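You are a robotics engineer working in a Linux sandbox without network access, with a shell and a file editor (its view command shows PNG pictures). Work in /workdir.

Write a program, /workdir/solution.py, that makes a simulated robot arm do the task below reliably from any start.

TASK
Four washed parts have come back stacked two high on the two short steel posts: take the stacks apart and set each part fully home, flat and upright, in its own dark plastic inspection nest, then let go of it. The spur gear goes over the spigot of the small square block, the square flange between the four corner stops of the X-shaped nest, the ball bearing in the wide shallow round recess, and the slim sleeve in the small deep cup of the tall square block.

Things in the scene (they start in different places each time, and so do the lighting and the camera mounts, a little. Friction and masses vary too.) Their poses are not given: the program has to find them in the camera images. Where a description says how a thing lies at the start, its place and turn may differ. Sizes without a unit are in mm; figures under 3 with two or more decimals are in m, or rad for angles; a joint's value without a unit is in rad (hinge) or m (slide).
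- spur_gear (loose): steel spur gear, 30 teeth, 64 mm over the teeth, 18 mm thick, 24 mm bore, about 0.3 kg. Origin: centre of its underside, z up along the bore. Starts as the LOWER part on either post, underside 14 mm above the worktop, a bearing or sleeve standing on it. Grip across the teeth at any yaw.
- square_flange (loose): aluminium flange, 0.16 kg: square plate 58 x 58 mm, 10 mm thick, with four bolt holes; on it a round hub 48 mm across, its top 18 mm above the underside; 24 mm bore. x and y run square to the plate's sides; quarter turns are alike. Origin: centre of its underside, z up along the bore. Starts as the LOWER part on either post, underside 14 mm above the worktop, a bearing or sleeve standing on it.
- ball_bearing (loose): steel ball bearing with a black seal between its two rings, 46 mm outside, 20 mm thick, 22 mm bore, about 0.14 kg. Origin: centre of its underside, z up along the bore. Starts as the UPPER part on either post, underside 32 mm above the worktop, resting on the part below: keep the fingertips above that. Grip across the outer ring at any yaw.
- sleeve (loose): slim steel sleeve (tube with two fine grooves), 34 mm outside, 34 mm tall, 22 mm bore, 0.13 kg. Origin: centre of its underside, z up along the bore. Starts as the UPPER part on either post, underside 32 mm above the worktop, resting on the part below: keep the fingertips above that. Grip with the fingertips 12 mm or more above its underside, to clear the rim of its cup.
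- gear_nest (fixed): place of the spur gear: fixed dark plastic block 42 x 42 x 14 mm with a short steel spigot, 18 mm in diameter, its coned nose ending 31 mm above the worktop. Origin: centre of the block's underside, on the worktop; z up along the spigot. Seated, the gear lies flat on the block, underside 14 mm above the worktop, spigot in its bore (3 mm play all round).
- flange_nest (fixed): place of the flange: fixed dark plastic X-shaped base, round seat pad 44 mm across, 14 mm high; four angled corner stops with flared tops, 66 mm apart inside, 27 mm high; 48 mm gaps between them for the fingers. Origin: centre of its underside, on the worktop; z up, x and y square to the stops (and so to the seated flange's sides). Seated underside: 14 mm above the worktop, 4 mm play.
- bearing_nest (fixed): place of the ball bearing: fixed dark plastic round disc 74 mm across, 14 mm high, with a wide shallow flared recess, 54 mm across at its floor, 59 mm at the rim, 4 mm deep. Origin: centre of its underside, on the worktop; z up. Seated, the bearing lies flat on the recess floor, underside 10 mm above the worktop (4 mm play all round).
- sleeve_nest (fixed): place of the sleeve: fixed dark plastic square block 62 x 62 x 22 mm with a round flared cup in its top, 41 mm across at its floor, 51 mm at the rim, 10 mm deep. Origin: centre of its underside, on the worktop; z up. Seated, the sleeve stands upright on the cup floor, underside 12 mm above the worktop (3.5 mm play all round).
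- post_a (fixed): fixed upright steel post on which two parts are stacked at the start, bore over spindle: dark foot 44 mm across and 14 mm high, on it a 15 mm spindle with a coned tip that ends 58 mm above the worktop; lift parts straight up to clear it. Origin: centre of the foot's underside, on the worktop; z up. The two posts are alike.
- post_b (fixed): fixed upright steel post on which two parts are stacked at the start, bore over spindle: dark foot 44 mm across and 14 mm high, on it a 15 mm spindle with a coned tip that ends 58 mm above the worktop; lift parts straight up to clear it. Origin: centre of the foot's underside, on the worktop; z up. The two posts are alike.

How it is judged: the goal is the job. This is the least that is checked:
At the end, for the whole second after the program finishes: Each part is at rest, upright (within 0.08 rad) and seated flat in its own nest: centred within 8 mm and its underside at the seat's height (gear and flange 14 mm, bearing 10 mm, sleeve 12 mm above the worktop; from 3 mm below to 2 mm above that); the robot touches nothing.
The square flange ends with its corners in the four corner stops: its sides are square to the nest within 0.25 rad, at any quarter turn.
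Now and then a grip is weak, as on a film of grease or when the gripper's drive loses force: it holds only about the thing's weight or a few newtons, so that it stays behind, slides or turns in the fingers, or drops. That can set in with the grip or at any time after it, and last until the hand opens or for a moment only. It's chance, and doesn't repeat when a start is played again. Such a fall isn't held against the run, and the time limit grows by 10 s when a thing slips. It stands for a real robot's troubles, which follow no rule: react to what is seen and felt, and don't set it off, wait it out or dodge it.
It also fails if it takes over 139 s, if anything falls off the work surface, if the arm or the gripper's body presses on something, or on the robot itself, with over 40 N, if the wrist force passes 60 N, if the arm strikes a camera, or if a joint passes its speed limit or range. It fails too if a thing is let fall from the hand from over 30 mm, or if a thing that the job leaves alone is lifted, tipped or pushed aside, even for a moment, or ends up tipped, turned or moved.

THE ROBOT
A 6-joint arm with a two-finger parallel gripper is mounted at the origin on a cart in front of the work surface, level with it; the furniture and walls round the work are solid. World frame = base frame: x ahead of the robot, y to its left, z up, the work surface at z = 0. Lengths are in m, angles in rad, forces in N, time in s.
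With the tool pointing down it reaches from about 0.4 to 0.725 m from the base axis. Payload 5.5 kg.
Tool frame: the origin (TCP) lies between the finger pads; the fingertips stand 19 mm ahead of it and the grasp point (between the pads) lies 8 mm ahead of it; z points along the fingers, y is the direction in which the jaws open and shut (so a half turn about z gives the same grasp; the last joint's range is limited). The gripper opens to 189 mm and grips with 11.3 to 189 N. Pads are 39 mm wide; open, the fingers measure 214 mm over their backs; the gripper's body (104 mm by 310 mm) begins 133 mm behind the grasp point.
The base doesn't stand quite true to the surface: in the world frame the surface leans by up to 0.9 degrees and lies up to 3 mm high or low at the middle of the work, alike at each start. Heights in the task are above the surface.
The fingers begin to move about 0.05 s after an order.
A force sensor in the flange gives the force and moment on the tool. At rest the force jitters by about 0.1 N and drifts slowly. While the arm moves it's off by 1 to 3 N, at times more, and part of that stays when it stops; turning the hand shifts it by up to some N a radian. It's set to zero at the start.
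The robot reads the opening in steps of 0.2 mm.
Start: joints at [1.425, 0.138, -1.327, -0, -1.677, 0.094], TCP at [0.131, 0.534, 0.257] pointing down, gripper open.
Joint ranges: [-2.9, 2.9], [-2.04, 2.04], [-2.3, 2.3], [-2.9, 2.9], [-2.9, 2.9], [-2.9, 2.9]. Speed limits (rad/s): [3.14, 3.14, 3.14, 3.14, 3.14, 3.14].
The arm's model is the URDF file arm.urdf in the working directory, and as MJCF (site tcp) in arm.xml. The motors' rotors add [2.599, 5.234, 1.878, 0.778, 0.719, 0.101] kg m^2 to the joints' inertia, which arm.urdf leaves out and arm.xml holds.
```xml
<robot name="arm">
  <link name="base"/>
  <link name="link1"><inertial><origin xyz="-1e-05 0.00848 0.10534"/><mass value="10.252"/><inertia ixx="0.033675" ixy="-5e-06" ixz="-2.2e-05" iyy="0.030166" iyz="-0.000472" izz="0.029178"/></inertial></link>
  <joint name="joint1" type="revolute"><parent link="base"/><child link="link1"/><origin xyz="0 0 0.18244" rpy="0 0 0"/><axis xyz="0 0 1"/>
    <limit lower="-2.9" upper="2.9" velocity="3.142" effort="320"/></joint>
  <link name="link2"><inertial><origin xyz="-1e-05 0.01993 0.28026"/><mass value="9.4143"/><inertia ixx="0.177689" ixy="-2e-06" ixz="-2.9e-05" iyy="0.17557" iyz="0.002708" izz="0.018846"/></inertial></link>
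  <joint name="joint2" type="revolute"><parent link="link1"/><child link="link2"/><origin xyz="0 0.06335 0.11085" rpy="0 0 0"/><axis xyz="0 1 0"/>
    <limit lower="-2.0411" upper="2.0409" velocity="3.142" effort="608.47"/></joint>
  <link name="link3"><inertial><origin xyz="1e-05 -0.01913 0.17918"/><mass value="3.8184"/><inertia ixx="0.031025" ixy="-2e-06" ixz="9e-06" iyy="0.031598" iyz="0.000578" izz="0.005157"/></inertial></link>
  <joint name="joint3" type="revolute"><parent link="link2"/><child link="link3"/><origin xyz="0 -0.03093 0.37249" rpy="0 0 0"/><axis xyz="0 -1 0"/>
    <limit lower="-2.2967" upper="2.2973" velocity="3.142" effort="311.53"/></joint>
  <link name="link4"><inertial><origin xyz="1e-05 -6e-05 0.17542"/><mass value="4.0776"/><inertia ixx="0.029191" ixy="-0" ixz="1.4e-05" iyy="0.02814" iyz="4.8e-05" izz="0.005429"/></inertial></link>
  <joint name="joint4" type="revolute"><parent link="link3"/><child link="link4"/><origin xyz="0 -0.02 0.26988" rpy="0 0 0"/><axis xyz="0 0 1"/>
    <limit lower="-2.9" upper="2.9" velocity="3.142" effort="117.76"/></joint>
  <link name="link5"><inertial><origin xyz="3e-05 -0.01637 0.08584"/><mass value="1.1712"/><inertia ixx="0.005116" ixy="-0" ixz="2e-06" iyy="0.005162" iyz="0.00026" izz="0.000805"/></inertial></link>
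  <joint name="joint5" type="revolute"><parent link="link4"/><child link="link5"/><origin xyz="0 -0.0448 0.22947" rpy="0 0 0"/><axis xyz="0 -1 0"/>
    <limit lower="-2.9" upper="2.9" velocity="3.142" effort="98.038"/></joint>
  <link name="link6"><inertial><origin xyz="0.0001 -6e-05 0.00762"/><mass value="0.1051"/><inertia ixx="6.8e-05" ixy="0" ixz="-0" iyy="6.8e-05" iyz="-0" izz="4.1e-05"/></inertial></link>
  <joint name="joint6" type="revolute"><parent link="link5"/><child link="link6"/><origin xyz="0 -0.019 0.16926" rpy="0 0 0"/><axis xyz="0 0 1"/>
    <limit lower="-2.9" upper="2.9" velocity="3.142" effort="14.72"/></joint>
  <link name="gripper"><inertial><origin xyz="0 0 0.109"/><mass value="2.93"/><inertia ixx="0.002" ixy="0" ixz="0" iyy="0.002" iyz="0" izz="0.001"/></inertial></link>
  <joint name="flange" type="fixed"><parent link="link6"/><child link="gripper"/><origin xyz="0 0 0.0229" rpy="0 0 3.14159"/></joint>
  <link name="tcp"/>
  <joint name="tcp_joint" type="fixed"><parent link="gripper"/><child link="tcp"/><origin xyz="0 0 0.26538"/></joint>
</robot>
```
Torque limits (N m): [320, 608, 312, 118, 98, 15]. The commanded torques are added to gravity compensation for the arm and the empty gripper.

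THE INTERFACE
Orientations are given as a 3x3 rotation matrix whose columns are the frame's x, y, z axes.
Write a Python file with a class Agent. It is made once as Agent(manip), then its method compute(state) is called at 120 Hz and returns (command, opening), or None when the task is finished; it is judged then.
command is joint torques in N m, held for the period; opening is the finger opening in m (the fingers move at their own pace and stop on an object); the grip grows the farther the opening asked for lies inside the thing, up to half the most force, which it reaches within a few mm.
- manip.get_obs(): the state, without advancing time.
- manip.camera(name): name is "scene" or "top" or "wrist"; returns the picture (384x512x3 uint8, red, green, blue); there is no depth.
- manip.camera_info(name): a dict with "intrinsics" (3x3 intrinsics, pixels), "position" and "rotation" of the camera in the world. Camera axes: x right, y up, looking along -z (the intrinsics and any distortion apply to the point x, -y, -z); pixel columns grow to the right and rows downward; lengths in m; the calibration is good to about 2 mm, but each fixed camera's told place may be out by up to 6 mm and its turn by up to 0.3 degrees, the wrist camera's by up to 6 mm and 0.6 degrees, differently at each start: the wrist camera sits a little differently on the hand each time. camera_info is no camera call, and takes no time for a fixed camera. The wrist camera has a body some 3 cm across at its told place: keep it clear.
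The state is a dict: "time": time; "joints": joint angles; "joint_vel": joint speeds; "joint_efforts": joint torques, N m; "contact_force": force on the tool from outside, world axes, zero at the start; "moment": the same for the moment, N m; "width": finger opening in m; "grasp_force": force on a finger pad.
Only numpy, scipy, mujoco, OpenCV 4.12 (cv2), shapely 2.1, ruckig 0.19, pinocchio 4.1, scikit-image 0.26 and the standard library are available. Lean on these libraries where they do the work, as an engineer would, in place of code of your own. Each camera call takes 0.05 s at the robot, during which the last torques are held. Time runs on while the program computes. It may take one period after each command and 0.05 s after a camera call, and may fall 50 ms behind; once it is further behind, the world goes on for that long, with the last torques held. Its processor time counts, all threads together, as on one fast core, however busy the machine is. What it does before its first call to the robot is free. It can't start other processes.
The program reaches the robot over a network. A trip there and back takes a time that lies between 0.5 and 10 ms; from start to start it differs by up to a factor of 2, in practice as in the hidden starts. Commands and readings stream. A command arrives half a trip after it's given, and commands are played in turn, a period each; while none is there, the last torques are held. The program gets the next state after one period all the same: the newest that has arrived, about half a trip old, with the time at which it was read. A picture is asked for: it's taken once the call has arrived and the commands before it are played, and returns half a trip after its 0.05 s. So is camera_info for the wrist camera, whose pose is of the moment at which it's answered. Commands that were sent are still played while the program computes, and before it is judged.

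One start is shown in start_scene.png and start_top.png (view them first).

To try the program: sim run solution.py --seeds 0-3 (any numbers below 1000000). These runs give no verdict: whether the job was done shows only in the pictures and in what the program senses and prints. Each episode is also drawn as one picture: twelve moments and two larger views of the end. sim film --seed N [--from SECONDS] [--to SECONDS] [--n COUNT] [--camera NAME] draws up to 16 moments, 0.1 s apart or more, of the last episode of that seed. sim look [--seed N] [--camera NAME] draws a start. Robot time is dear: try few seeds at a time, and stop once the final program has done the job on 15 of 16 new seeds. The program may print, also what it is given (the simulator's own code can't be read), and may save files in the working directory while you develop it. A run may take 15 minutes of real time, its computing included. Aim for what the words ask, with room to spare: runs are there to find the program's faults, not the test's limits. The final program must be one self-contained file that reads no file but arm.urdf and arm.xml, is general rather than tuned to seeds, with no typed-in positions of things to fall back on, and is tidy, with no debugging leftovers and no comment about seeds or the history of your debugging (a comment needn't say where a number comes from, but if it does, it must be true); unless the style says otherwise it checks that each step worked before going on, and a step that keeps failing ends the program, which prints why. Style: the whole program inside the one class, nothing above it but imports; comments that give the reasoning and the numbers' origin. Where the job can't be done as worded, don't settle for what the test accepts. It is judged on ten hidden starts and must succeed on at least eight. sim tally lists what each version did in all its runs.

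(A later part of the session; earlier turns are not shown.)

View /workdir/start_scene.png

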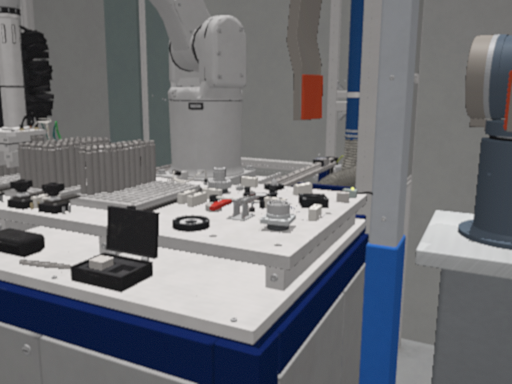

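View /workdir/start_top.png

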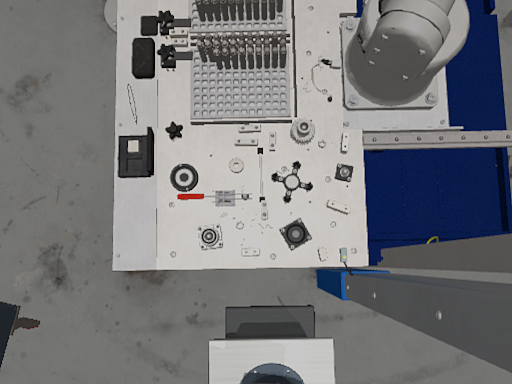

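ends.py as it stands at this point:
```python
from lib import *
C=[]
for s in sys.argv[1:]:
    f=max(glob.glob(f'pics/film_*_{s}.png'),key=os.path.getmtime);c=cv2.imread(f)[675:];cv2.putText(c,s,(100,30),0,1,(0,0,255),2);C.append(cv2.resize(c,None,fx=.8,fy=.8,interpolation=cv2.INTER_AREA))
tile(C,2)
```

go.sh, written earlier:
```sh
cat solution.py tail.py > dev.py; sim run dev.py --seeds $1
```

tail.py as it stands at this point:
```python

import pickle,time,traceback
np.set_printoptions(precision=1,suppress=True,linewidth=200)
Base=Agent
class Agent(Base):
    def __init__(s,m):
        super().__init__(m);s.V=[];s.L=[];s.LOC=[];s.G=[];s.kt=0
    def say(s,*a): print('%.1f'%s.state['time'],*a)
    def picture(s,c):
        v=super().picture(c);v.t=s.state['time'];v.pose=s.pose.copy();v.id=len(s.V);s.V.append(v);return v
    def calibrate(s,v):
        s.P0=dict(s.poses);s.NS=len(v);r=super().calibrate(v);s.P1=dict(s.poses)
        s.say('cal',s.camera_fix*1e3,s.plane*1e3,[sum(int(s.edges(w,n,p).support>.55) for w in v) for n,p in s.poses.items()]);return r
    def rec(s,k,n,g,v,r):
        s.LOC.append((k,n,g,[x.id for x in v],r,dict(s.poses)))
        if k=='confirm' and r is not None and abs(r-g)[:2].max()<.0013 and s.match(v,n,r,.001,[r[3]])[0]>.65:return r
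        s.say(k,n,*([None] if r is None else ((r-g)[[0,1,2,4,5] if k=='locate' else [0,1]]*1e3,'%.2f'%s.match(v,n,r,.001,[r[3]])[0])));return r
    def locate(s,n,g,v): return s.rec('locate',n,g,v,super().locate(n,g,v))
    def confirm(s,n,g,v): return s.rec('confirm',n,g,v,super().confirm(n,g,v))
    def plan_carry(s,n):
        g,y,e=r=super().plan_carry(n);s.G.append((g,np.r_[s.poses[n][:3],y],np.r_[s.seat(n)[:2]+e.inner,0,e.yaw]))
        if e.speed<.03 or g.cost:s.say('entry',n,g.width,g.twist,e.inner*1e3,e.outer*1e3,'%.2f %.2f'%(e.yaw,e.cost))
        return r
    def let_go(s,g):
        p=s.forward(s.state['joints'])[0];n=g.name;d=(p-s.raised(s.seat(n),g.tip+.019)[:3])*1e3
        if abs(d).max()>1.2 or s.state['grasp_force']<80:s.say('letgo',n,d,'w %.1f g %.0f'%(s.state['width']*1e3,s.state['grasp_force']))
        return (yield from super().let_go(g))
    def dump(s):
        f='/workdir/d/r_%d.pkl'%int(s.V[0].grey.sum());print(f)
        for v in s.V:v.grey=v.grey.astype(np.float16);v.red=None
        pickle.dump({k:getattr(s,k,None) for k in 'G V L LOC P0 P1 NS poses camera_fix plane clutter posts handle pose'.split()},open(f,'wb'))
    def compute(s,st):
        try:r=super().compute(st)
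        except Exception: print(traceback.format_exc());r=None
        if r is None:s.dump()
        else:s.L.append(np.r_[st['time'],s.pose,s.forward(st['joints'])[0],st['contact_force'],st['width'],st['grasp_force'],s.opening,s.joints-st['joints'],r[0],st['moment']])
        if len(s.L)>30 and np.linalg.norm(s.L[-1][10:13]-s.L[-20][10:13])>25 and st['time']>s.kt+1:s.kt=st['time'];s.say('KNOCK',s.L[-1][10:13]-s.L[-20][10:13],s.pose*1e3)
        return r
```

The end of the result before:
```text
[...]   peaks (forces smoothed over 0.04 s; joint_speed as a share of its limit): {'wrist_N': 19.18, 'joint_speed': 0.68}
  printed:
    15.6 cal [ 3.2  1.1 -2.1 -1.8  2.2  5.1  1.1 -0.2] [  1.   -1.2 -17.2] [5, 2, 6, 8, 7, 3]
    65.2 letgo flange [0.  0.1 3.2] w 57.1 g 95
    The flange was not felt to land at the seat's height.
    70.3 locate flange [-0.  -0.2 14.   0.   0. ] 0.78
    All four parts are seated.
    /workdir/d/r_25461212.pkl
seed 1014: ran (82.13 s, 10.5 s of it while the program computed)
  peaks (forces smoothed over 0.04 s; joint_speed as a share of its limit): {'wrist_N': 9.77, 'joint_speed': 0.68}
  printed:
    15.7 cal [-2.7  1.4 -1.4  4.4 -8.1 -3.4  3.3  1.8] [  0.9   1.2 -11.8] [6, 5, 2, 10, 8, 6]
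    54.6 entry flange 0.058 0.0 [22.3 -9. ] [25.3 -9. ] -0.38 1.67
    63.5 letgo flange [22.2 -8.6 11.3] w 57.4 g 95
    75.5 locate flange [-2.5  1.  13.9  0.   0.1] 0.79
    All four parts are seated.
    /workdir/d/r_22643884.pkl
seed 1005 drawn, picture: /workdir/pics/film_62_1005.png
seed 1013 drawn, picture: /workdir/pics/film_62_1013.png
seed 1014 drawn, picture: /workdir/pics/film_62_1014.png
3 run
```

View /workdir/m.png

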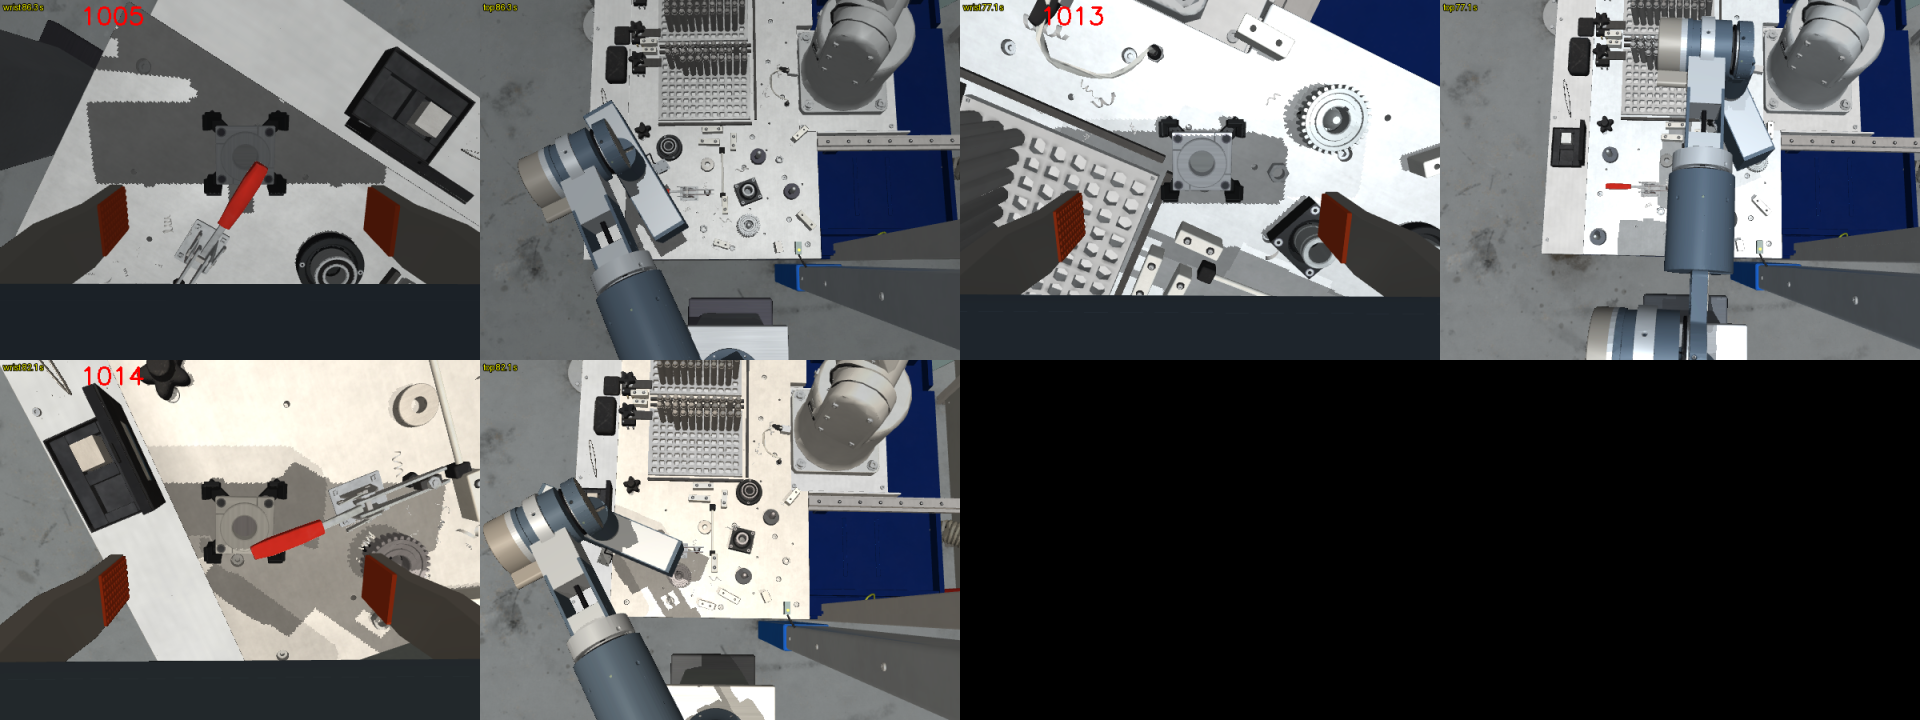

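```bash
cd /workdir; sed -n '/def nudge/,/def wait/p;/def calibrate/,$p' solution.py
```

```text
    def nudge(self, shift):
        """Push the perched flange by its raised edge, with the shut fingers' narrow side, until it drops off the stops.
        They pass through the gap between the stops and end where the seated plate's edge is, 29 mm from the centre."""
        seat, distance = self.seat("flange"), np.hypot(*shift)

        def tool(edge, tip, yaw):
            return self.on_worktop(seat[:2] + shift / distance * (edge + 0.0195), tip + self.FINGERTIP, yaw)

        start, low, high = distance + 0.035, self.STOP_HEIGHT - 0.001, self.HOVER - self.FINGERTIP
        yaws = np.arctan2(shift[1], shift[0]) + np.pi * np.arange(-1, 2)
        yaw = min(yaws, key=lambda y: (not self.allowed(tool(start, high, y)), abs(y - self.pose[3])))
        self.opening = 0.003
        yield from self.travel(tool(start, high, yaw))
        yield from self.fingers()
        if not (yield from self.move(tool(start, low, yaw), self.APPROACH, self.force_guard(10))):
            yield from self.move(tool(0.029, low, yaw), self.CREEP, self.force_guard(12))
            yield from self.move(self.pose + np.r_[0.004 * shift / distance, np.zeros(4)], self.APPROACH)
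        yield from self.move(np.r_[self.pose[:2], self.HOVER, self.pose[3:]], 0.2)
        yield from self.travel(np.r_[seat[:2], self.pose[2:]])

    def let_go(self, grip):
        """Open by no more than 4 mm a side, and less if a finger's back meets something; then rise."""
        if self.opening < grip.width:
            self.opening = max(grip.width, self.state["width"]) + 0.002
            yield from self.wait(0.15)
            pressed = self.force_guard(5)
            while self.opening < grip.width + 0.008 and not pressed():
                self.opening += 0.03 * self.PERIOD
                yield
            yield from self.wait(0.08)
        yield from self.move(np.r_[self.pose[:2], self.HOVER, self.pose[3:]], 0.2)

    def holding(self, grip):
        """Without the part, the fingers close to 9 mm under its width; with it they read up to 3 mm under."""
        return self.opening < grip.width and abs(self.state["width"] - grip.width) < 0.005

    def seat(self, name):
        return self.raised(self.poses[name + "_nest"], self.PARTS[name].seat)

    def seated(self, name):
        """Within the nest's play a part has nothing to rest on but the seat, so its place is the sharp test; height
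        and tilt, which the camera measures less well, only have to agree."""
        offset = self.poses[name] - self.seat(name)
        if name == "flange":
            off_centre = abs(offset[:2] @ self.rotation(self.seat(name))[:2, :2]).max()
            off_centre += 0.029 * abs(self.wrap(offset[3], np.pi / 2))
        else:
            off_centre = np.hypot(*offset[:2])
        return off_centre < self.PARTS[name].play + 0.0012 and abs(offset[2]) < 0.004 and np.hypot(*offset[4:]) < 0.15

    def glance(self, name, expected):
        """Check from straight above, where a bore shows best, that a part lies where it should; None if not."""
        view = yield from self.look(self.viewpoint(expected, self.pose[3]))
        return self.confirm(name, expected, [view])

    def search(self, name, likely):
        """Find a part that is not where it should be: at the likely spot, or where the top camera sees a change."""
        pose = yield from self.examine(name, likely[:2])
        if pose is not None:
            return pose
        yield from self.travel(self.parked)
        yield from self.rest()
        for spot in self.find_changes(name, self.picture("top")):
            pose = yield from self.examine(name, spot)
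            if pose is not None:
                return pose
        raise self.Failure(f"the {name} is not to be seen lying face up within reach")

    def examine(self, name, spot):
        """Look at a spot from up to five places and return the part's full pose, or None if it is not there."""
        steps = (0, 0), (0, 0.06), (-0.05, 0), (0, -0.06), (0.05, 0)
        views = yield from self.look_round(self.viewpoint(spot, self.pose[3]), steps)
        return self.locate(name, self.on_worktop(spot, 0.0), views)

    # ------------------------------------------------------------------ planning

    def look_pose(self, target, yaw, back):
        return np.r_[target[:2] - back * np.array([np.cos(yaw), np.sin(yaw)]), self.HOVER, yaw, 0, 0]

    def viewpoint(self, target, wish):
        """The pose with the camera over the target whose yaw is nearest to the wish."""
        for back in (self.OVERHEAD, 0.04, 0.13):
            poses = [self.look_pose(target, wish + turn, back) for turn in sorted(np.arange(-30, 31) * 0.2, key=abs)]
            for pose in filter(self.allowed, poses):
                return pose
        raise self.Failure(f"the hand has no room to look at x = {target[0]:.2f}, y = {target[1]:.2f}")

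    def allowed(self, pose):
        """Whether the arm reaches a pose clear of the furniture. From the URDF: the wrist is 458 mm behind the TCP
        and 51 mm beside the arm's plane, the shoulder is 293 mm high, and the two can be 375 to 872 mm apart."""
        wrist = self.raised(pose, 0.458)
        radius = np.hypot(*wrist[:2])
        heading = np.arctan2(wrist[1], wrist[0]) + 0.051 / radius
        arm = shapely.LineString([(0, 0), (radius * np.cos(heading), radius * np.sin(heading))])
        body = (self.put(self.HAND, self.raised(pose, back)) for back in (0.125, 0.265))
        return (0.40 < np.hypot(radius, wrist[2] - 0.293) < 0.83 and abs(heading - pose[3]) < 2.8
                and arm.distance(self.FURNITURE) > 0.07 and all(end.distance(self.FURNITURE) > 0.01 for end in body))

    def grip_pose(self, grip, pose, yaw):
        """The tool's pose on a part that has the given pose."""
        return self.raised(np.r_[pose[:3], yaw, pose[4:]], grip.tip + self.FINGERTIP)

    def yaws(self, grip, pose):
        """Yaws with room for the hand: any for the round parts, quarter turns apart for the flange."""
        if grip.name == "flange":
            yaws = pose[3] + grip.twist + np.arange(-5, 5) * np.pi / 2
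        else:
            yaws = np.arange(-24, 25) * np.pi / 24
        return [yaw for yaw in yaws if self.allowed(self.grip_pose(grip, pose, yaw))]

    @staticmethod
    def finger_outline(grip):
        """The fingers, 39 by 12.5 mm, from shut on the part to 5 mm off it."""
        half = grip.width / 2
        return shapely.MultiPolygon([shapely.box(-0.02, side * half, 0.02, side * (half + 0.018)) for side in (1, -1)])

    def crowding(self, grip, pose, yaw):
        """How crowded the ground under and just round the fingers is; turning the hand counts a little too."""
        across = grip.width / 2 + np.arange(0.005, 0.024, 0.002)
        cost = self.ground_cost(pose, yaw, np.arange(-0.024, 0.025, 0.002), np.r_[across, -across], pose[2] + grip.tip)
        return cost + 0.005 * abs(yaw - self.pose[3])

    def ground_cost(self, pose, yaw, xs, ys, z):
        """The share of a patch beside a pose that has clutter on it. Known obstacles that reach above z, and other
        nests and posts, count extra."""
        spots = pose[:2] + np.dstack(np.meshgrid(xs, ys)) @ self.rotation([0, 0, 0, yaw, 0, 0])[:2, :2].T
        cost = np.nan_to_num(self.sample(self.clutter, (spots - self.MIDDLE + 0.4) / 0.002))
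        for outline, top in self.obstacles:
            if top > z + 0.002:
                cost += 8 * shapely.contains_xy(outline, spots[..., 0], spots[..., 1])
        for other in self.posts + [self.seat(name) for name in self.PARTS]:
            if np.hypot(*(other - pose)[:2]) > 0.02:
                cost += 2 * np.clip((0.05 - np.linalg.norm(spots - other[:2], axis=2)) / 0.02, 0, 1)
        return cost.mean()

    def plan_carry(self, name):
        """Choose the grip, its yaw and the way into the nest. The flange is best held by two sides, which squares
        it to the hand; where those have no room, its round hub (48 mm, over the 10 mm plate) allows any twist."""
        part, pose = self.PARTS[name], self.poses[name]
        grips = [SimpleNamespace(name=name, width=part.width, tip=part.tip, twist=0.0, cost=0.0)]
        if name == "flange":
            grips += [SimpleNamespace(name=name, width=0.048, tip=0.0118, twist=twist, cost=0.15)
                      for twist in np.arange(8) * np.pi / 16]
        entries = [(grip, entry) for grip in grips if (entry := self.plan_entry(grip))]
        if not entries:
            raise self.Failure(f"the clamp's handle or the furniture leaves no way into the {name}'s nest")

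        def cost(plan):
            grip, yaw, entry = plan
            fingers = self.put(self.finger_outline(grip), np.r_[pose[:3], yaw])
            return grip.cost + entry.cost + self.crowding(grip, pose, yaw) + 3 * fingers.dwithin(self.handle, 0.004)

        plans = [(grip, yaw, entry) for grip, entry in entries for yaw in self.yaws(grip, pose)]
        if not plans:
            raise self.Failure(f"the hand has no room to grip the {name} where it lies")
        return min(plans, key=cost)

    def plan_entry(self, grip):
        """The way into a nest: down to "height" at the shift "outer", across to the shift "inner", down to the seat.

        Both shifts are zero unless the clamp's handle is in the way. Then the nest's play is used to keep the fingers
        and whatever is tall beside the handle, and whatever is low slides in under it, 2 mm or so over the nest's rim.
        If the flange's hub is still in the way, the flange is perched on two stops, off to one side: let go, it tips
        into the nest, which takes the hub below the handle, and can be nudged home.
        """
        part, seat = self.PARTS[grip.name], self.seat(grip.name)
        disc, nothing = shapely.Point(0, 0).buffer(part.width / 2), shapely.Polygon()
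        creep_from = part.seat + 0.020  # Allows for a part that has slid down in the fingers.
        tall, low, over_rim = {
            "bearing": (nothing, disc, 0.0165),
            "flange": (shapely.Point(0, 0).buffer(0.024), disc.envelope, self.STOP_HEIGHT + 0.002),
        }.get(grip.name, (disc, nothing, creep_from))
        compass = np.array([(np.cos(a), np.sin(a)) for a in np.arange(16) * np.pi / 8])
        core = self.handle.buffer(-0.003)

        def room(outline, shift, yaw):
            """Distance to the handle, from -3 mm (overlap) to 5 mm (plenty)."""
            return np.fmin(self.put(outline, np.r_[seat[:2] + shift, 0, yaw]).distance(core) - 0.003, 0.005)

        def shifts(yaw):
            """Where the part may be let go, as (shift, cost, whether it perches)."""
            shift = np.zeros(2)
            if room(tall, shift, yaw) < 0.003:
                within = np.vstack([[shift]] + [compass * share * (part.play - 0.0006) for share in (0.5, 1)])
                shift = max(within, key=lambda s: min(room(tall, s, yaw), 0.003) - 0.3 * np.hypot(*s))
                for heading in seat[3] + np.arange(4) * np.pi / 2 if grip.name == "flange" else ():
                    # From 12 mm the plate is well onto the stops; up to 30 mm its weight is still inside them.
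                    perches = np.outer(np.arange(0.012, 0.031, 0.002), (np.cos(heading), np.sin(heading)))
                    perch = next((s for s in perches if room(tall, s, yaw) > 0.003), None)
                    if perch is not None:
                        lane = np.arange(0.04, np.hypot(*perch) + 0.08, 0.002), np.arange(-0.02, 0.021, 0.002)
                        crowd = self.ground_cost(seat, heading, *lane, seat[2] + 0.012)
                        yield perch, 0.8 + 20 * np.hypot(*perch) + 2 * crowd, True
            yield shift, 100 * np.hypot(*shift), False

        tall, options = tall.union(self.finger_outline(grip)), []
        for yaw in self.yaws(grip, seat):
            tight = min(room(tall, np.zeros(2), yaw), room(low, np.zeros(2), seat[3])) < 0.005
            for inner, cost, perch in shifts(yaw):
                spare = min(room(tall, inner, yaw), 0.003)
                if spare < -0.001:
                    continue
                slides = (step * distance for distance in np.arange(0, 0.05, 0.003) for step in compass)
                slide = next((s for s in slides if room(low, inner + s, seat[3]) > 0.003
                              and all(room(tall, inner + k * s / 3, yaw) > spare - 0.0002 for k in (1, 2, 3))), None)
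                if slide is not None:
                    options.append(SimpleNamespace(
                        cost=cost + self.crowding(grip, seat, yaw) + 400 * (0.003 - spare),
                        yaw=yaw, inner=inner, outer=inner + slide, height=over_rim if slide.any() else creep_from,
                        perch=perch, speed=2 * self.CREEP if tight else self.APPROACH))
        return min(options, key=lambda option: option.cost, default=None)

    # ------------------------------------------------------------------ motion

    def wait(self, seconds):
    def calibrate(self, views):
        """Fit the wrist camera, the worktop and the things' places to all the survey's pictures at once, and return
        how many show each thing well. The spreads of mount and worktop are about the task's tolerances. Each thing's
        size is left free: it looks a little different in each light, and half a percent would read as 1.5 mm of height.
        """
        names = list(self.poses)
        start = np.r_[np.zeros(11), np.ravel([[*self.poses[name][[0, 1, 3]], 1.0] for name in names])]
        spread = np.r_[[0.004] * 3, [0.007] * 3, 0.005, 0.02, 0.003, 0.01, 0.01, [1, 1, 1, 0.02] * len(names)]

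        def residuals(x):
            self.camera_fix, self.plane = x[:8].copy(), x[8:11].copy()
            places = dict(zip(names, x[11:].reshape(-1, 4)))
            for name, place in places.items():
                self.poses[name] = self.on_worktop(place[:2], self.start_height(name), place[2])
            misfits = [self.misfit(e, self.poses[e.name], places[e.name][3]) for e in seen]
            return np.concatenate(misfits + [(x - start) / spread])

        x = start
        for rough in (True, False, False):
            seen = []
            for view in views:
                for name, pose in self.poses.items():
                    if np.isnan(self.sample(view.grey, self.project(view, pose[None, None, :3]))).any():
                        continue
                    if rough:
                        pose = self.match([view], name, pose, 0.022, pose[3] + np.linspace(-0.15, 0.15, 5))[1]
                        pose = self.fit(name, pose, [view], 0.003, 0.005)
                    seen.append(self.edges(view, name, pose))
            seen = [e for e in seen if e.support > 0.55]
            for loss in ("linear", "soft_l1") if rough else ("soft_l1",):
                x = least_squares(residuals, x, loss=loss, f_scale=0.3, x_scale="jac", max_nfev=25, ftol=1e-3).x
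            residuals(x)
        return {name: sum(e.name == name for e in seen) for name in names}

    def identify_lower_parts(self, views):
        """The flange's bolt holes show round the part that stands on it; the gear is on the other post."""
        self.posts = [self.on_worktop(self.poses[name][:2], self.PARTS["gear"].start) for name in ("sleeve", "bearing")]
        found = []
        for post in self.posts:
            view = min(views, key=lambda v: np.linalg.norm(v.position - post[:3]))
            found.append(self.match([view], "flange", post, 0.008, np.arange(0, np.pi / 2, 0.05)))
        best = int(found[1][0] > found[0][0])
        self.poses["flange"], self.poses["gear"] = found[best][1], self.posts[1 - best]

    def map_clutter(self, views):
        """The worktop is plain, so edges on it mean things to keep the fingers off. The median over the wrist
        pictures drops the hand's moving shadow, but also whatever is not at the height assumed, so several heights
        are tried. The top picture is coarser, but has no such shadow and no gaps."""
        strengths, near = [cv2.blur(self.edge_strength(view.grey), (3, 3)) for view in views], 0
        pixels = self.project(self.first_top, self.level_grid(self.MIDDLE, 0.4, 0.002, 0.02))
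        far = np.nan_to_num(self.sample(self.edge_strength(self.first_top.grey), pixels))
        for height in (0.012, 0.024, 0.038):
            grid = self.level_grid(self.MIDDLE, 0.4, 0.002, height)
            layers = [self.sample(strength, self.project(view, grid)) for strength, view in zip(strengths, views)]
            near = np.maximum(near, np.ma.median(np.ma.masked_invalid(layers), 0).filled(far))
        self.clutter = ((near + far) / 2).astype(np.float32)

    def find_handle(self, view, centre, reach):
        """The outline of the largest red thing round a spot; empty if there is none."""
        grid = self.level_grid(centre, reach, reach / 200, self.HANDLE_HEIGHT)
        red = np.nan_to_num(self.sample(view.red, self.project(view, grid)))
        count, labels = cv2.connectedComponents((red > max(0.15, 0.45 * red.max())).astype(np.uint8))
        if count < 2:
            return shapely.Polygon()
        return shapely.multipoints(grid[labels == np.bincount(labels.ravel())[1:].argmax() + 1, :2]).convex_hull

    def confirm(self, name, expected, views):
        """The pose of a part whose height and tilt are known, or None if it is not there."""
        yaws = expected[3] + np.arange(-0.8, 0.8, 0.05) if name == "flange" else [0.0]
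        score, pose = self.match(views, name, expected, 0.009, yaws)
        # Parts score from about 0.5 to 1 when they are there, the gear in shadow least.
        return self.fit(name, pose, views, 1e-4, 1e-3) if score > 0.35 else None

    def locate(self, name, spot, views):
        """The pose of a part that lies near a spot at any height, perhaps askew, or None if it is not there."""
        height = self.PARTS[name].height
        yaws = np.arange(0, np.pi / 2, 0.1) if name == "flange" else [0.0]
        bores = [self.raised(self.poses[other], part.height) for other, part in self.PARTS.items() if other != name]
        level_matches = []
        for z in np.arange(0, 0.06, 0.004):
            lookalikes = [(bore, 0.008) for bore in bores if abs(bore[2] - spot[2] - z - height) < 0.014]
            level_matches.append(self.match(views, name, self.raised(spot, z), 0.05, yaws, avoid=lookalikes))
        score, pose = max(level_matches, key=lambda found: found[0])
        face = self.raised(pose, height)[:3]
        tilts = [(x, y) for x in np.arange(-0.6, 0.61, 0.2) for y in np.arange(-0.6, 0.61, 0.2) if np.hypot(x, y) < 0.7]
        leaning = max((self.match(views, name, self.raised(np.r_[face, 0, tilt], -height), 0.005, yaws)
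                       for tilt in tilts), key=lambda found: found[0])
        if leaning[0] > score + 0.03:
            score, pose = leaning
        pose = self.fit(name, pose, views, 0.005, 0.05)
        if self.match(views, name, pose, 0.001, [pose[3]])[0] < 0.4:
            return None
        # If it is about flat on the worktop or on its post, those heights are known better than they are seen.
        for level in (0.0, self.PARTS[name].start):
            flat = self.on_worktop(pose[:2], level, pose[3])
            if abs(pose[2] - flat[2]) < 0.002 and np.hypot(*(pose - flat)[4:]) < 0.1:
                return self.fit(name, flat, views, 1e-4, 1e-3)
        return pose

    def find_changes(self, name, view):
        """The three spots with the most edges that were not there at the start and that nothing known explains."""
        grid = self.level_grid(self.MIDDLE, 0.32, 0.002, 0.02)
        pixels = self.project(self.first_top, grid)
        change = np.log((view.grey + 12) / (self.first_top.grey + 12))
        change = abs(change - np.median(change)) > 0.1
        news = np.nan_to_num(self.sample(self.edge_strength(view.grey) * change, pixels))
        known = [(post, 0.03) for post in self.posts]
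        known += [(self.poses[other], part.width / 2 + 0.006) for other, part in self.PARTS.items() if other != name]
        for pose, radius in known:
            news[np.linalg.norm(grid[..., :2] - pose[:2], axis=2) < radius] *= 0.2
        news = cv2.GaussianBlur(news, (0, 0), self.PARTS[name].width / 3 / 0.002)
        news[abs(np.linalg.norm(grid[..., :2], axis=2) - 0.56) > 0.21] = 0  # Out of reach.
        spots = []
        for _ in range(3):
            spots.append(grid[np.unravel_index(news.argmax(), news.shape)][:2])
            news[np.linalg.norm(grid[..., :2] - spots[-1], axis=2) < 0.05] = 0
        return spots
```

```bash
cd /workdir; python3 - <<'E'
s=open('solution.py').read()
def rep(a,b):
    global s
    assert s.count(a)==1,a
    s=s.replace(a,b)
rep('''                yield
            yield from self.wait(0.08)
''','''                yield
            yield from self.fingers()
''')
rep('''so its place is the sharp test; height
        and tilt, which the camera measures less well, only have to agree."""''','''so its place is the sharp test (with
        1.2 mm for the camera's error); height and tilt, which the camera measures less well, only have to agree."""''')
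rep('''and can be nudged home.
''','''and can be nudged home.
        The costs rank the ways: clear of the handle before grazing it, and centred before off centre or perched.
''')
open('solution.py','w').write(s)
E
sim run solution.py --seeds 2000-2007; python3 ends.py $(seq 2000 2007)
```

View /workdir/m.png

```text
seed 2000: ran (78.45 s, 6.9 s of it while the program computed)
  peaks (forces smoothed over 0.04 s; joint_speed as a share of its limit): {'wrist_N': 11.67, 'joint_speed': 0.73}
  printed:
    All four parts are seated.
seed 2001: ran (79.86 s, 10.43 s of it while the program computed)
  peaks (forces smoothed over 0.04 s; joint_speed as a share of its limit): {'wrist_N': 11.33, 'joint_speed': 0.74}
  printed:
    The flange was not felt to land at the seat's height.
    All four parts are seated.
seed 2002: ran (66.46 s, 4.17 s of it while the program computed)
  peaks (forces smoothed over 0.04 s; joint_speed as a share of its limit): {'wrist_N': 12.54, 'joint_speed': 0.66}
  printed:
    All four parts are seated.
seed 2003: ran (85.69 s, 5.26 s of it while the program computed)
  peaks (forces smoothed over 0.04 s; joint_speed as a share of its limit): {'wrist_N': 11.67, 'joint_speed': 0.62}
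  printed:
    The sleeve was not felt to land at the seat's height.
    The flange did not come up with the hand.
    All four parts are seated.
seed 2004: ran (68.9 s, 4.46 s of it while the program computed)
  peaks (forces smoothed over 0.04 s; joint_speed as a share of its limit): {'wrist_N': 12.08, 'joint_speed': 0.65}
  printed:
    All four parts are seated.
seed 2005: ran (67.61 s, 4.76 s of it while the program computed)
  peaks (forces smoothed over 0.04 s; joint_speed as a share of its limit): {'wrist_N': 11.51, 'joint_speed': 0.71}
  printed:
    All four parts are seated.
seed 2006: ran (65.04 s, 4.78 s of it while the program computed)
  peaks (forces smoothed over 0.04 s; joint_speed as a share of its limit): {'wrist_N': 11.0, 'joint_speed': 0.64}
  printed:
    All four parts are seated.
seed 2007: ran (67.56 s, 4.23 s of it while the program computed)
  peaks (forces smoothed over 0.04 s; joint_speed as a share of its limit): {'wrist_N': 10.64, 'joint_speed': 0.73}
  printed:
    All four parts are seated.
seed 2000 drawn, picture: /workdir/pics/film_70_2000.png
seed 2001 drawn, picture: /workdir/pics/film_70_2001.png
seed 2002 drawn, picture: /workdir/pics/film_70_2002.png
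seed 2003 drawn, picture: /workdir/pics/film_70_2003.png
seed 2004 drawn, picture: /workdir/pics/film_70_2004.png
seed 2005 drawn, picture: /workdir/pics/film_70_2005.png
seed 2006 drawn, picture: /workdir/pics/film_70_2006.png
seed 2007 drawn, picture: /workdir/pics/film_70_2007.png
8 run
```

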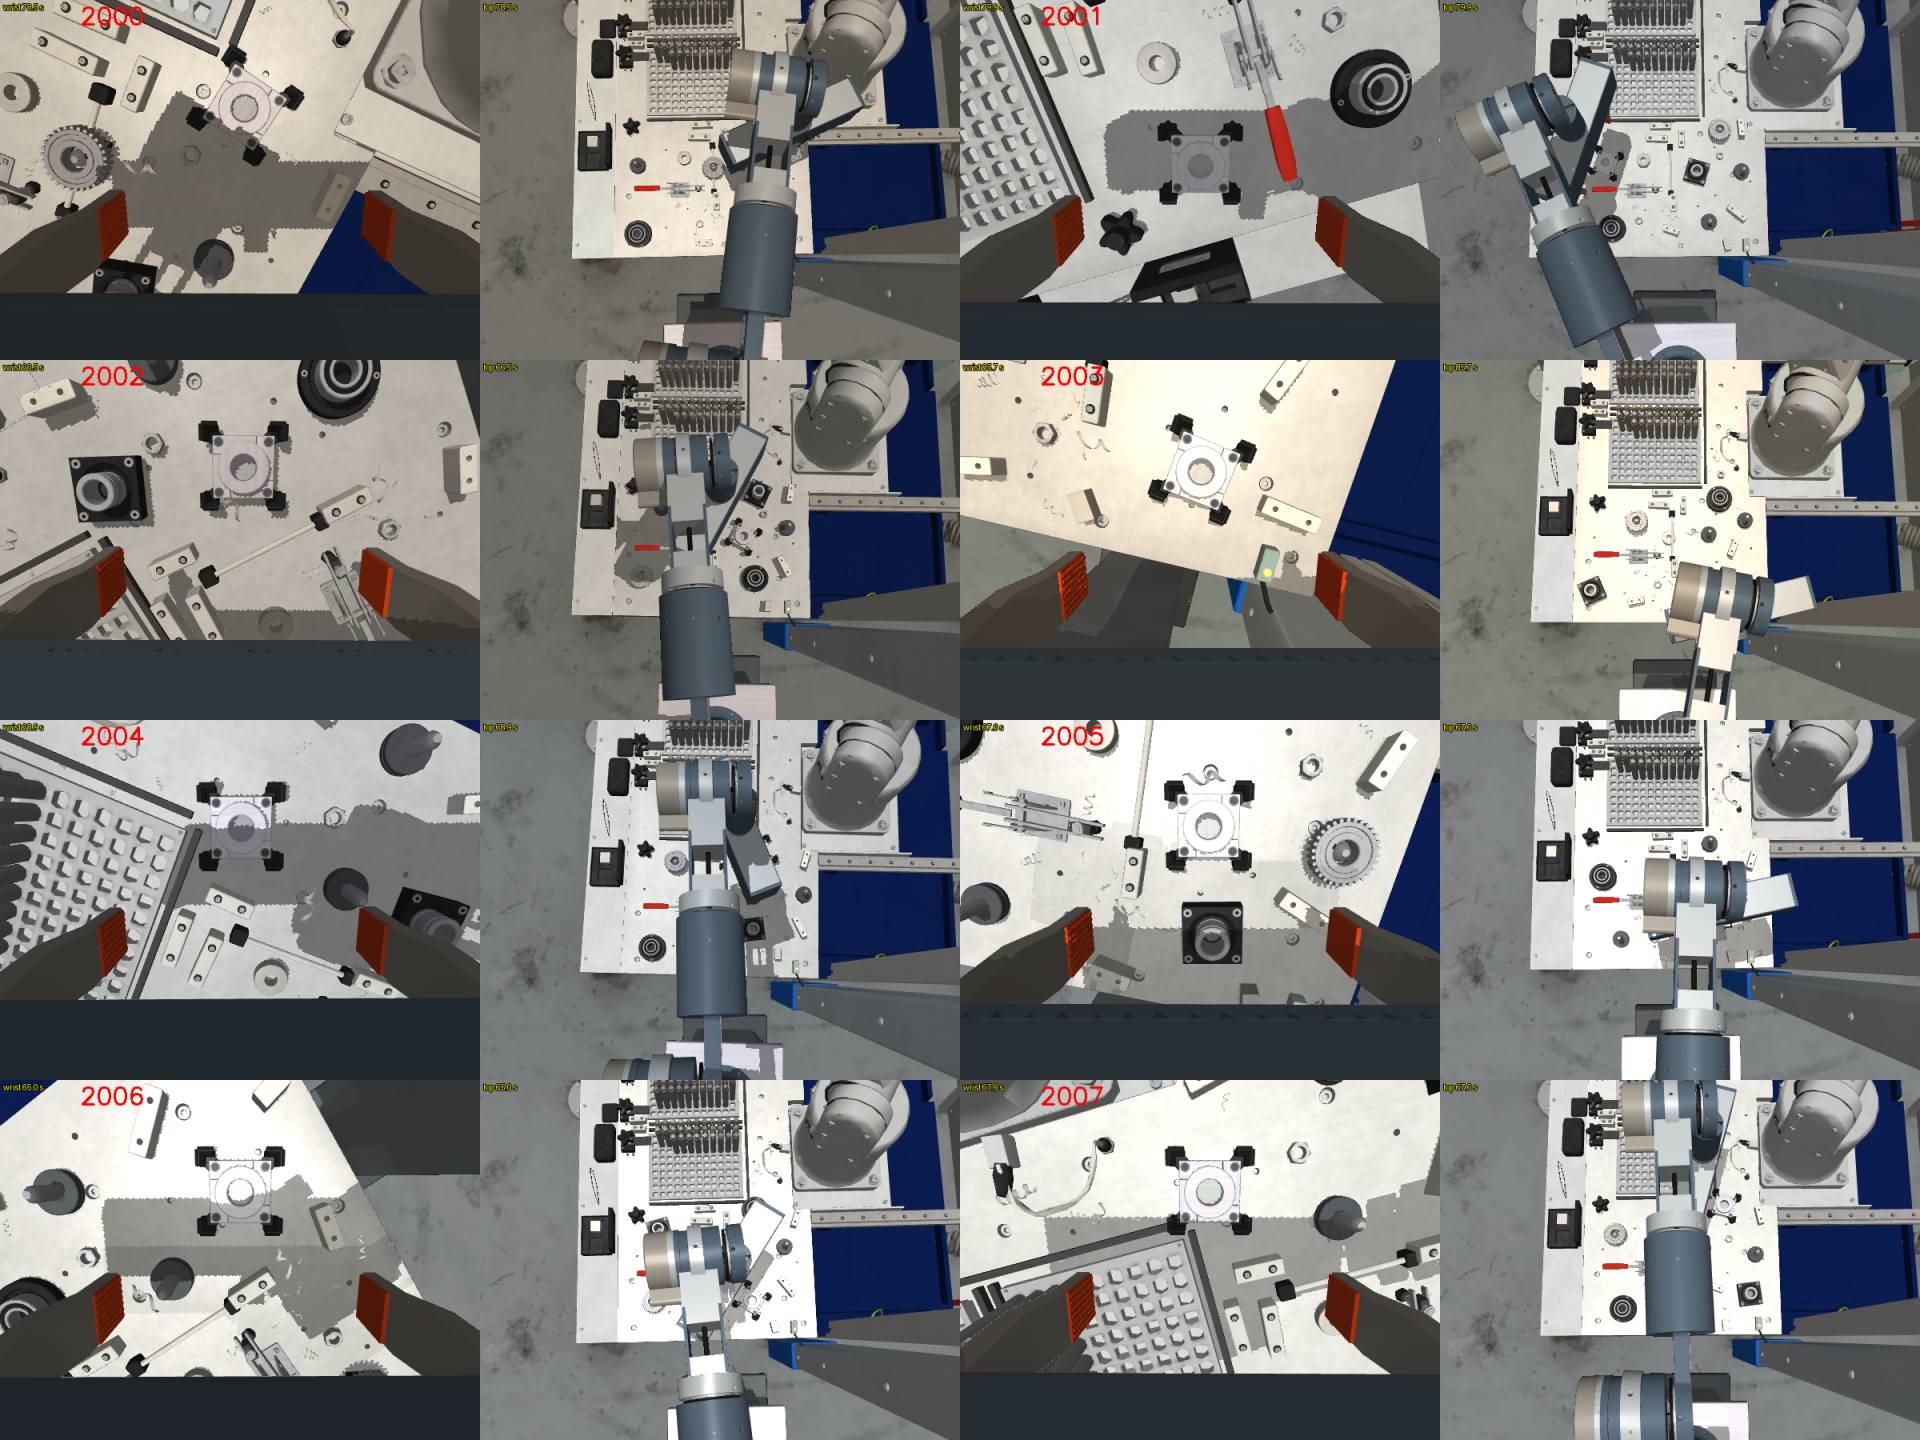

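```bash
cd /workdir; sim run solution.py --seeds 2008-2015; python3 ends.py $(seq 2008 2015)
```

View /workdir/m.png

```text
seed 2008: ran (50.94 s, 4.46 s of it while the program computed)
  peaks (forces smoothed over 0.04 s; joint_speed as a share of its limit): {'wrist_N': 11.44, 'joint_speed': 0.67}
  printed:
    Stopped: the clamp's handle or the furniture leaves no way into the gear's nest.
seed 2009: ran (75.87 s, 10.26 s of it while the program computed)
  peaks (forces smoothed over 0.04 s; joint_speed as a share of its limit): {'wrist_N': 10.81, 'joint_speed': 0.67}
  printed:
    The flange was not felt to land at the seat's height.
    All four parts are seated.
seed 2010: ran (79.06 s, 5.18 s of it while the program computed)
  peaks (forces smoothed over 0.04 s; joint_speed as a share of its limit): {'wrist_N': 11.8, 'joint_speed': 0.63}
  printed:
    The gear was not felt to land at the seat's height.
    All four parts are seated.
seed 2011: ran (76.38 s, 10.02 s of it while the program computed)
  peaks (forces smoothed over 0.04 s; joint_speed as a share of its limit): {'wrist_N': 16.29, 'joint_speed': 0.7}
  printed:
    The flange was not felt to land at the seat's height.
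    All four parts are seated.
seed 2012: ran (80.19 s, 4.92 s of it while the program computed)
  peaks (forces smoothed over 0.04 s; joint_speed as a share of its limit): {'wrist_N': 12.32, 'joint_speed': 0.67}
  printed:
    The sleeve did not come up with the hand.
    The bearing was not felt to land at the seat's height.
    All four parts are seated.
seed 2013: ran (65.83 s, 4.56 s of it while the program computed)
  peaks (forces smoothed over 0.04 s; joint_speed as a share of its limit): {'wrist_N': 10.46, 'joint_speed': 0.74}
  printed:
    All four parts are seated.
seed 2014: ran (67.92 s, 4.3 s of it while the program computed)
  peaks (forces smoothed over 0.04 s; joint_speed as a share of its limit): {'wrist_N': 10.9, 'joint_speed': 0.71}
  printed:
    All four parts are seated.
seed 2015: ran (69.52 s, 4.84 s of it while the program computed)
  peaks (forces smoothed over 0.04 s; joint_speed as a share of its limit): {'wrist_N': 11.6, 'joint_speed': 0.62}
  printed:
    All four parts are seated.
seed 2008 drawn, picture: /workdir/pics/film_78_2008.png
seed 2009 drawn, picture: /workdir/pics/film_78_2009.png
seed 2010 drawn, picture: /workdir/pics/film_78_2010.png
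seed 2011 drawn, picture: /workdir/pics/film_78_2011.png
seed 2012 drawn, picture: /workdir/pics/film_78_2012.png
seed 2013 drawn, picture: /workdir/pics/film_78_2013.png
seed 2014 drawn, picture: /workdir/pics/film_78_2014.png
seed 2015 drawn, picture: /workdir/pics/film_78_2015.png
8 run
```

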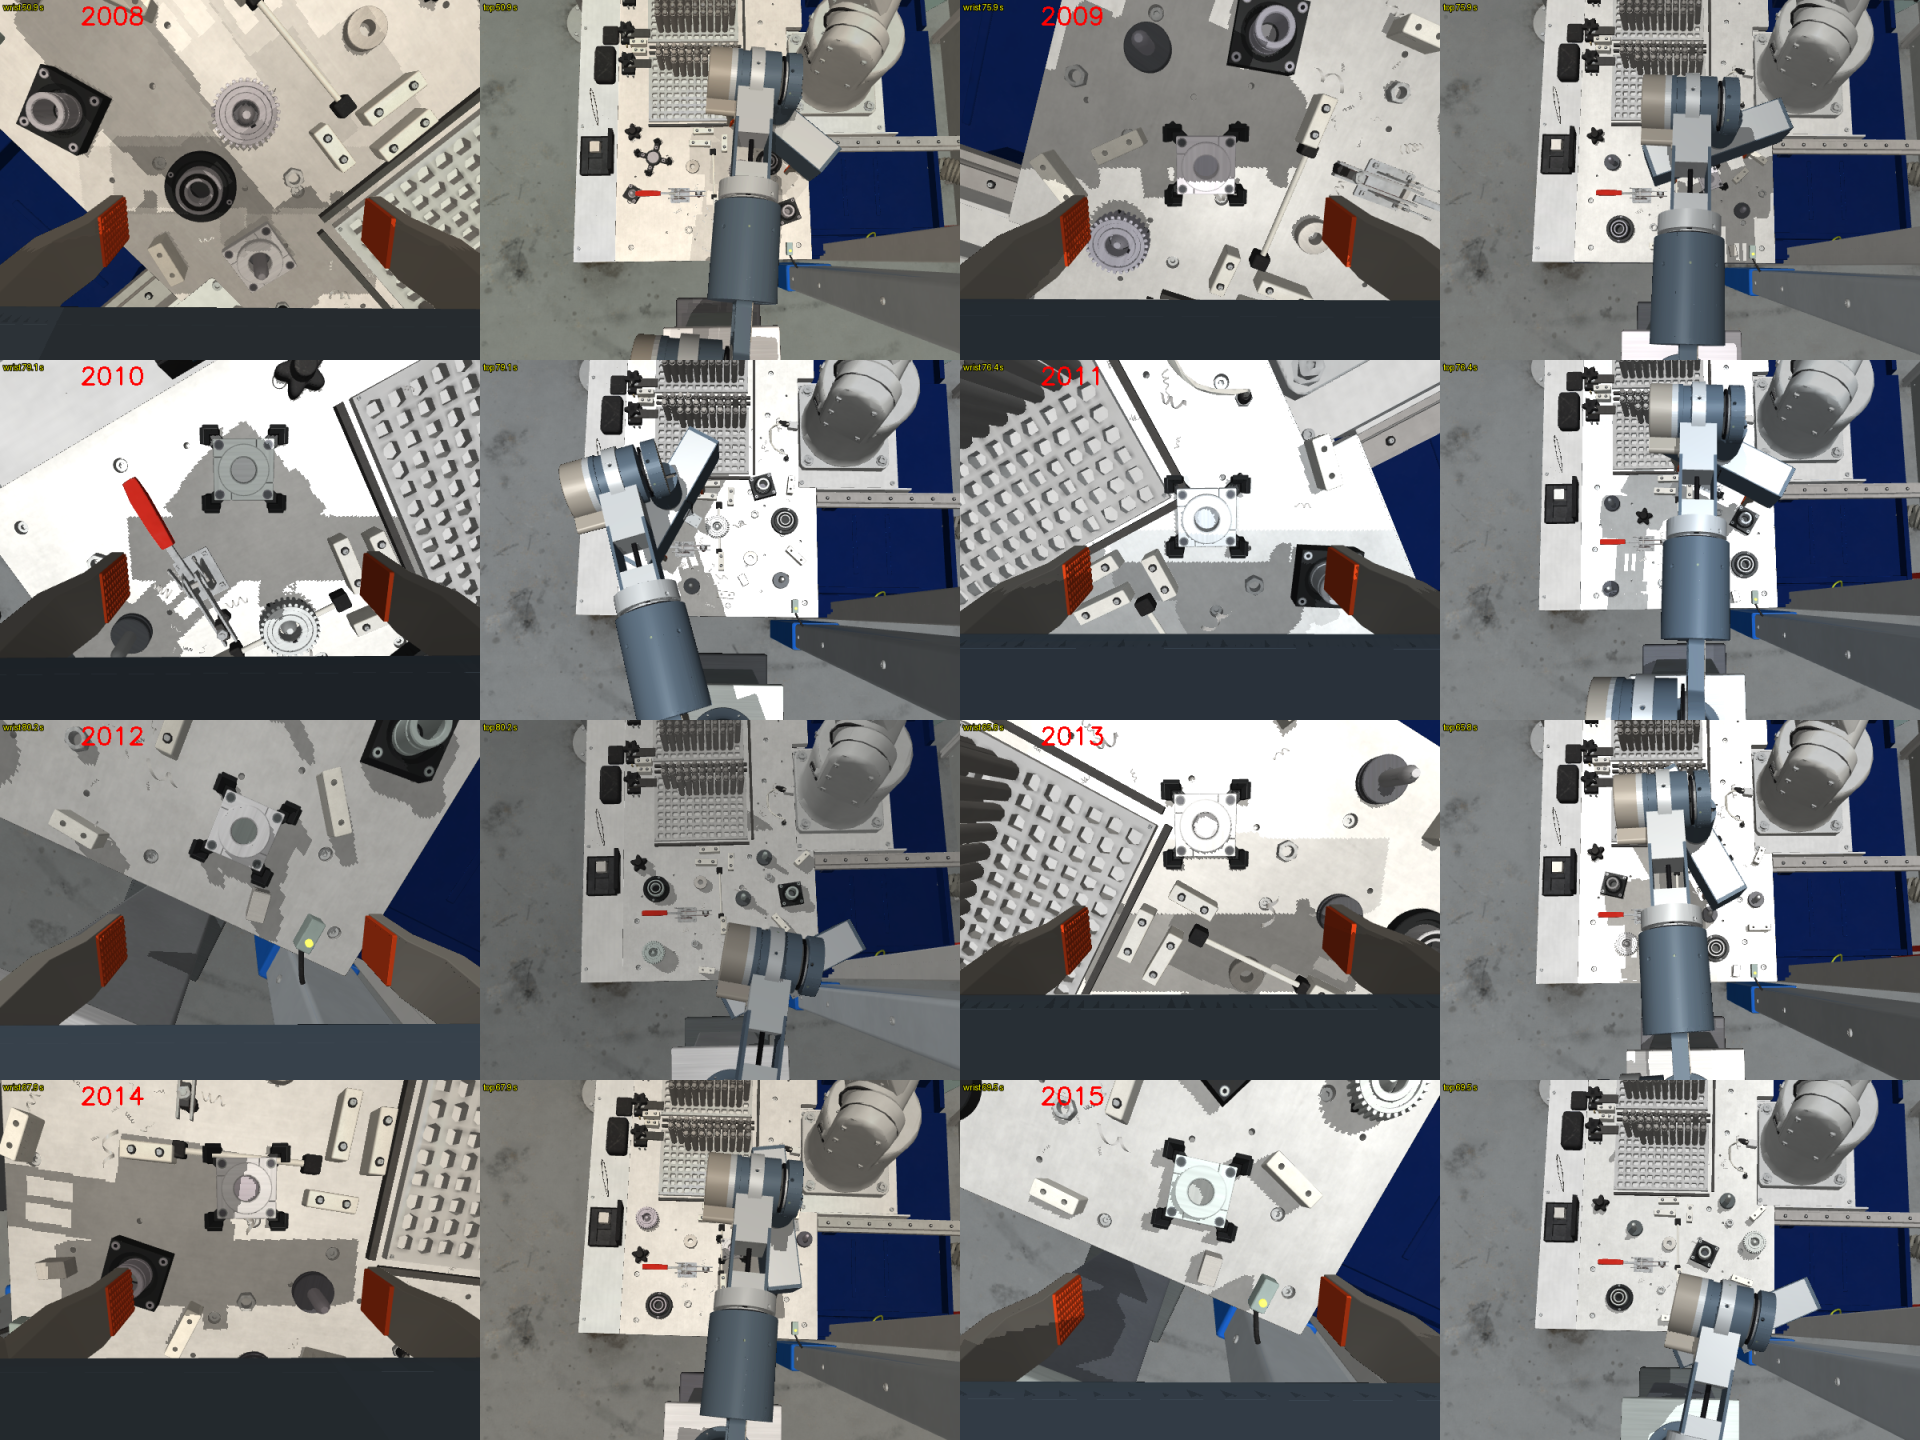

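```bash
cd /workdir; a=$(sim film --seed 2010 --from 54 --to 65 --n 12 --camera wrist | cut -d' ' -f2); cp $a m.png; sim tally | tail -25; grep -n -i "seed\|debug\|open(" solution.py; head -12 solution.py
```

View /workdir/m.png

```text
versions 1-11: 24 runs
version 12, devi.py: 1 runs, on seeds 6; peak wrist force 24 N, highest fall 2 mm, largest shift of a thing to be left alone 38 mm
version 13, devi.py: 1 runs, on seeds 10; peak wrist force 31 N, highest fall 3 mm, largest shift of a thing to be left alone 0 mm
version 14, dev.py: 4 runs, on seeds 11-14; peak wrist force 13 N, highest fall 0 mm, largest shift of a thing to be left alone 0 mm
version 15, devi.py: 1 runs, on seeds 10; peak wrist force 29 N, highest fall 4 mm, largest shift of a thing to be left alone 0 mm
version 16, dev.py: 5 runs, on seeds 15-16,20,23,63; peak wrist force 12 N, highest fall 0 mm, largest shift of a thing to be left alone 0 mm
version 17, dev.py: 3 runs, on seeds 19,68,99; peak wrist force 13 N, highest fall 0 mm, largest shift of a thing to be left alone 0 mm
version 18, solution.py: 8 runs, on seeds 1000-1007; peak wrist force 12 N, highest fall 0 mm, largest shift of a thing to be left alone 0 mm
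version 19, pr.py: 1 runs, on seeds 1002; peak wrist force 11 N, highest fall 0 mm, largest shift of a thing to be left alone 0 mm
version 20, solution.py: 8 runs, on seeds 1008-1015; peak wrist force 36 N, highest fall 0 mm, largest shift of a thing to be left alone 0 mm
version 21, dev.py: 3 runs, on seeds 8,1013,1015; peak wrist force 36 N, highest fall 1 mm, largest shift of a thing to be left alone 0 mm
version 22, dev.py: 3 runs, on seeds 1005,1013-1014; peak wrist force 19 N, highest fall 0 mm, largest shift of a thing to be left alone 0 mm
version 23, solution.py as it stands: 16 runs, on seeds 2000-2015; peak wrist force 16 N, highest fall 4 mm, largest shift of a thing to be left alone 0 mm
from types import SimpleNamespace

import cv2
import mujoco
import numpy as np
import ruckig
import shapely
from scipy.optimize import least_squares
from shapely import affinity


class Agent:
```

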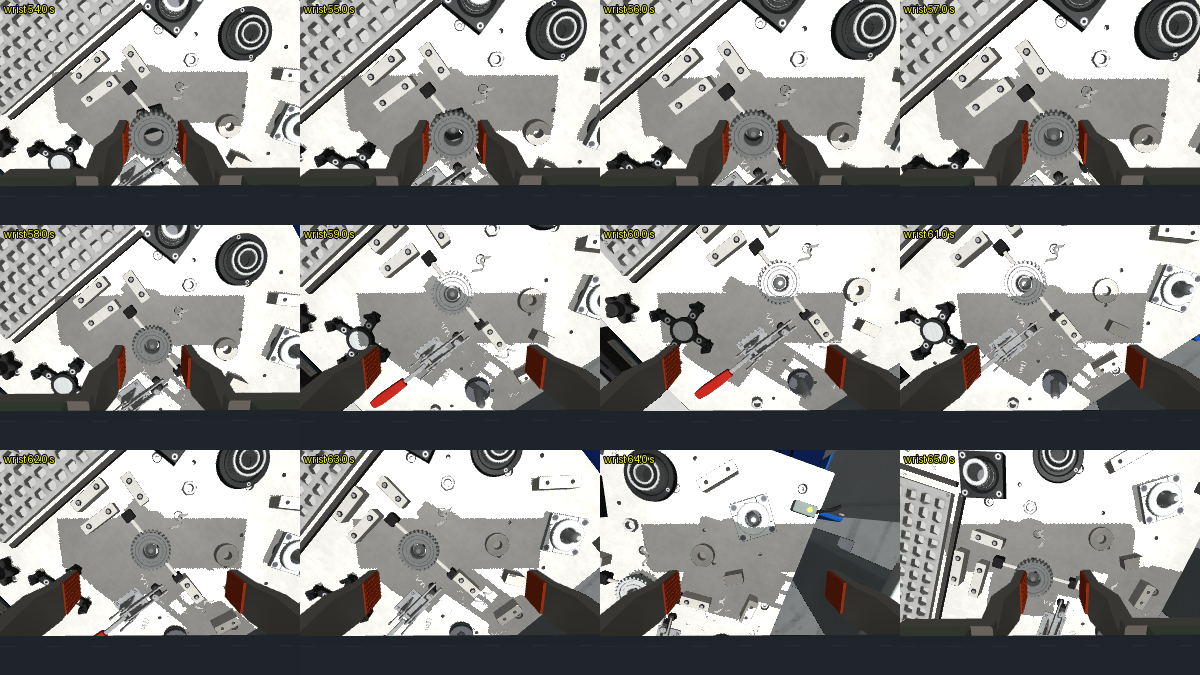

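```bash
cd /workdir; sed -i 's/abs(d).max()>1.2/abs(d).max()>0/' tail.py; sh go.sh 2010
```

```text
seed 2010: ran (75.73 s, 4.87 s of it while the program computed)
  peaks (forces smoothed over 0.04 s; joint_speed as a share of its limit): {'wrist_N': 11.5, 'joint_speed': 0.63}
  printed:
    16.0 cal [-1.1  3.  -0.5 -6.9 -4.2 -2.9  0.5 -0.8] [  0.5   3.3 -14. ] [6, 4, 5, 5, 10, 6]
    28.4 letgo sleeve [ 0.  -0.2 -0.8] w 33.0 g 95
    45.7 letgo bearing [ 0.  -0.  -0.4] w 44.2 g 95
    57.3 letgo gear [ 0.   0.2 -0.5] w 61.9 g 95
    72.1 letgo flange [-0.1  0.4 -0.8] w 57.4 g 95
    All four parts are seated.
    /workdir/d/r_24040964.pkl
seed 2010 drawn, picture: /workdir/pics/film_79_2010.png
1 run
```

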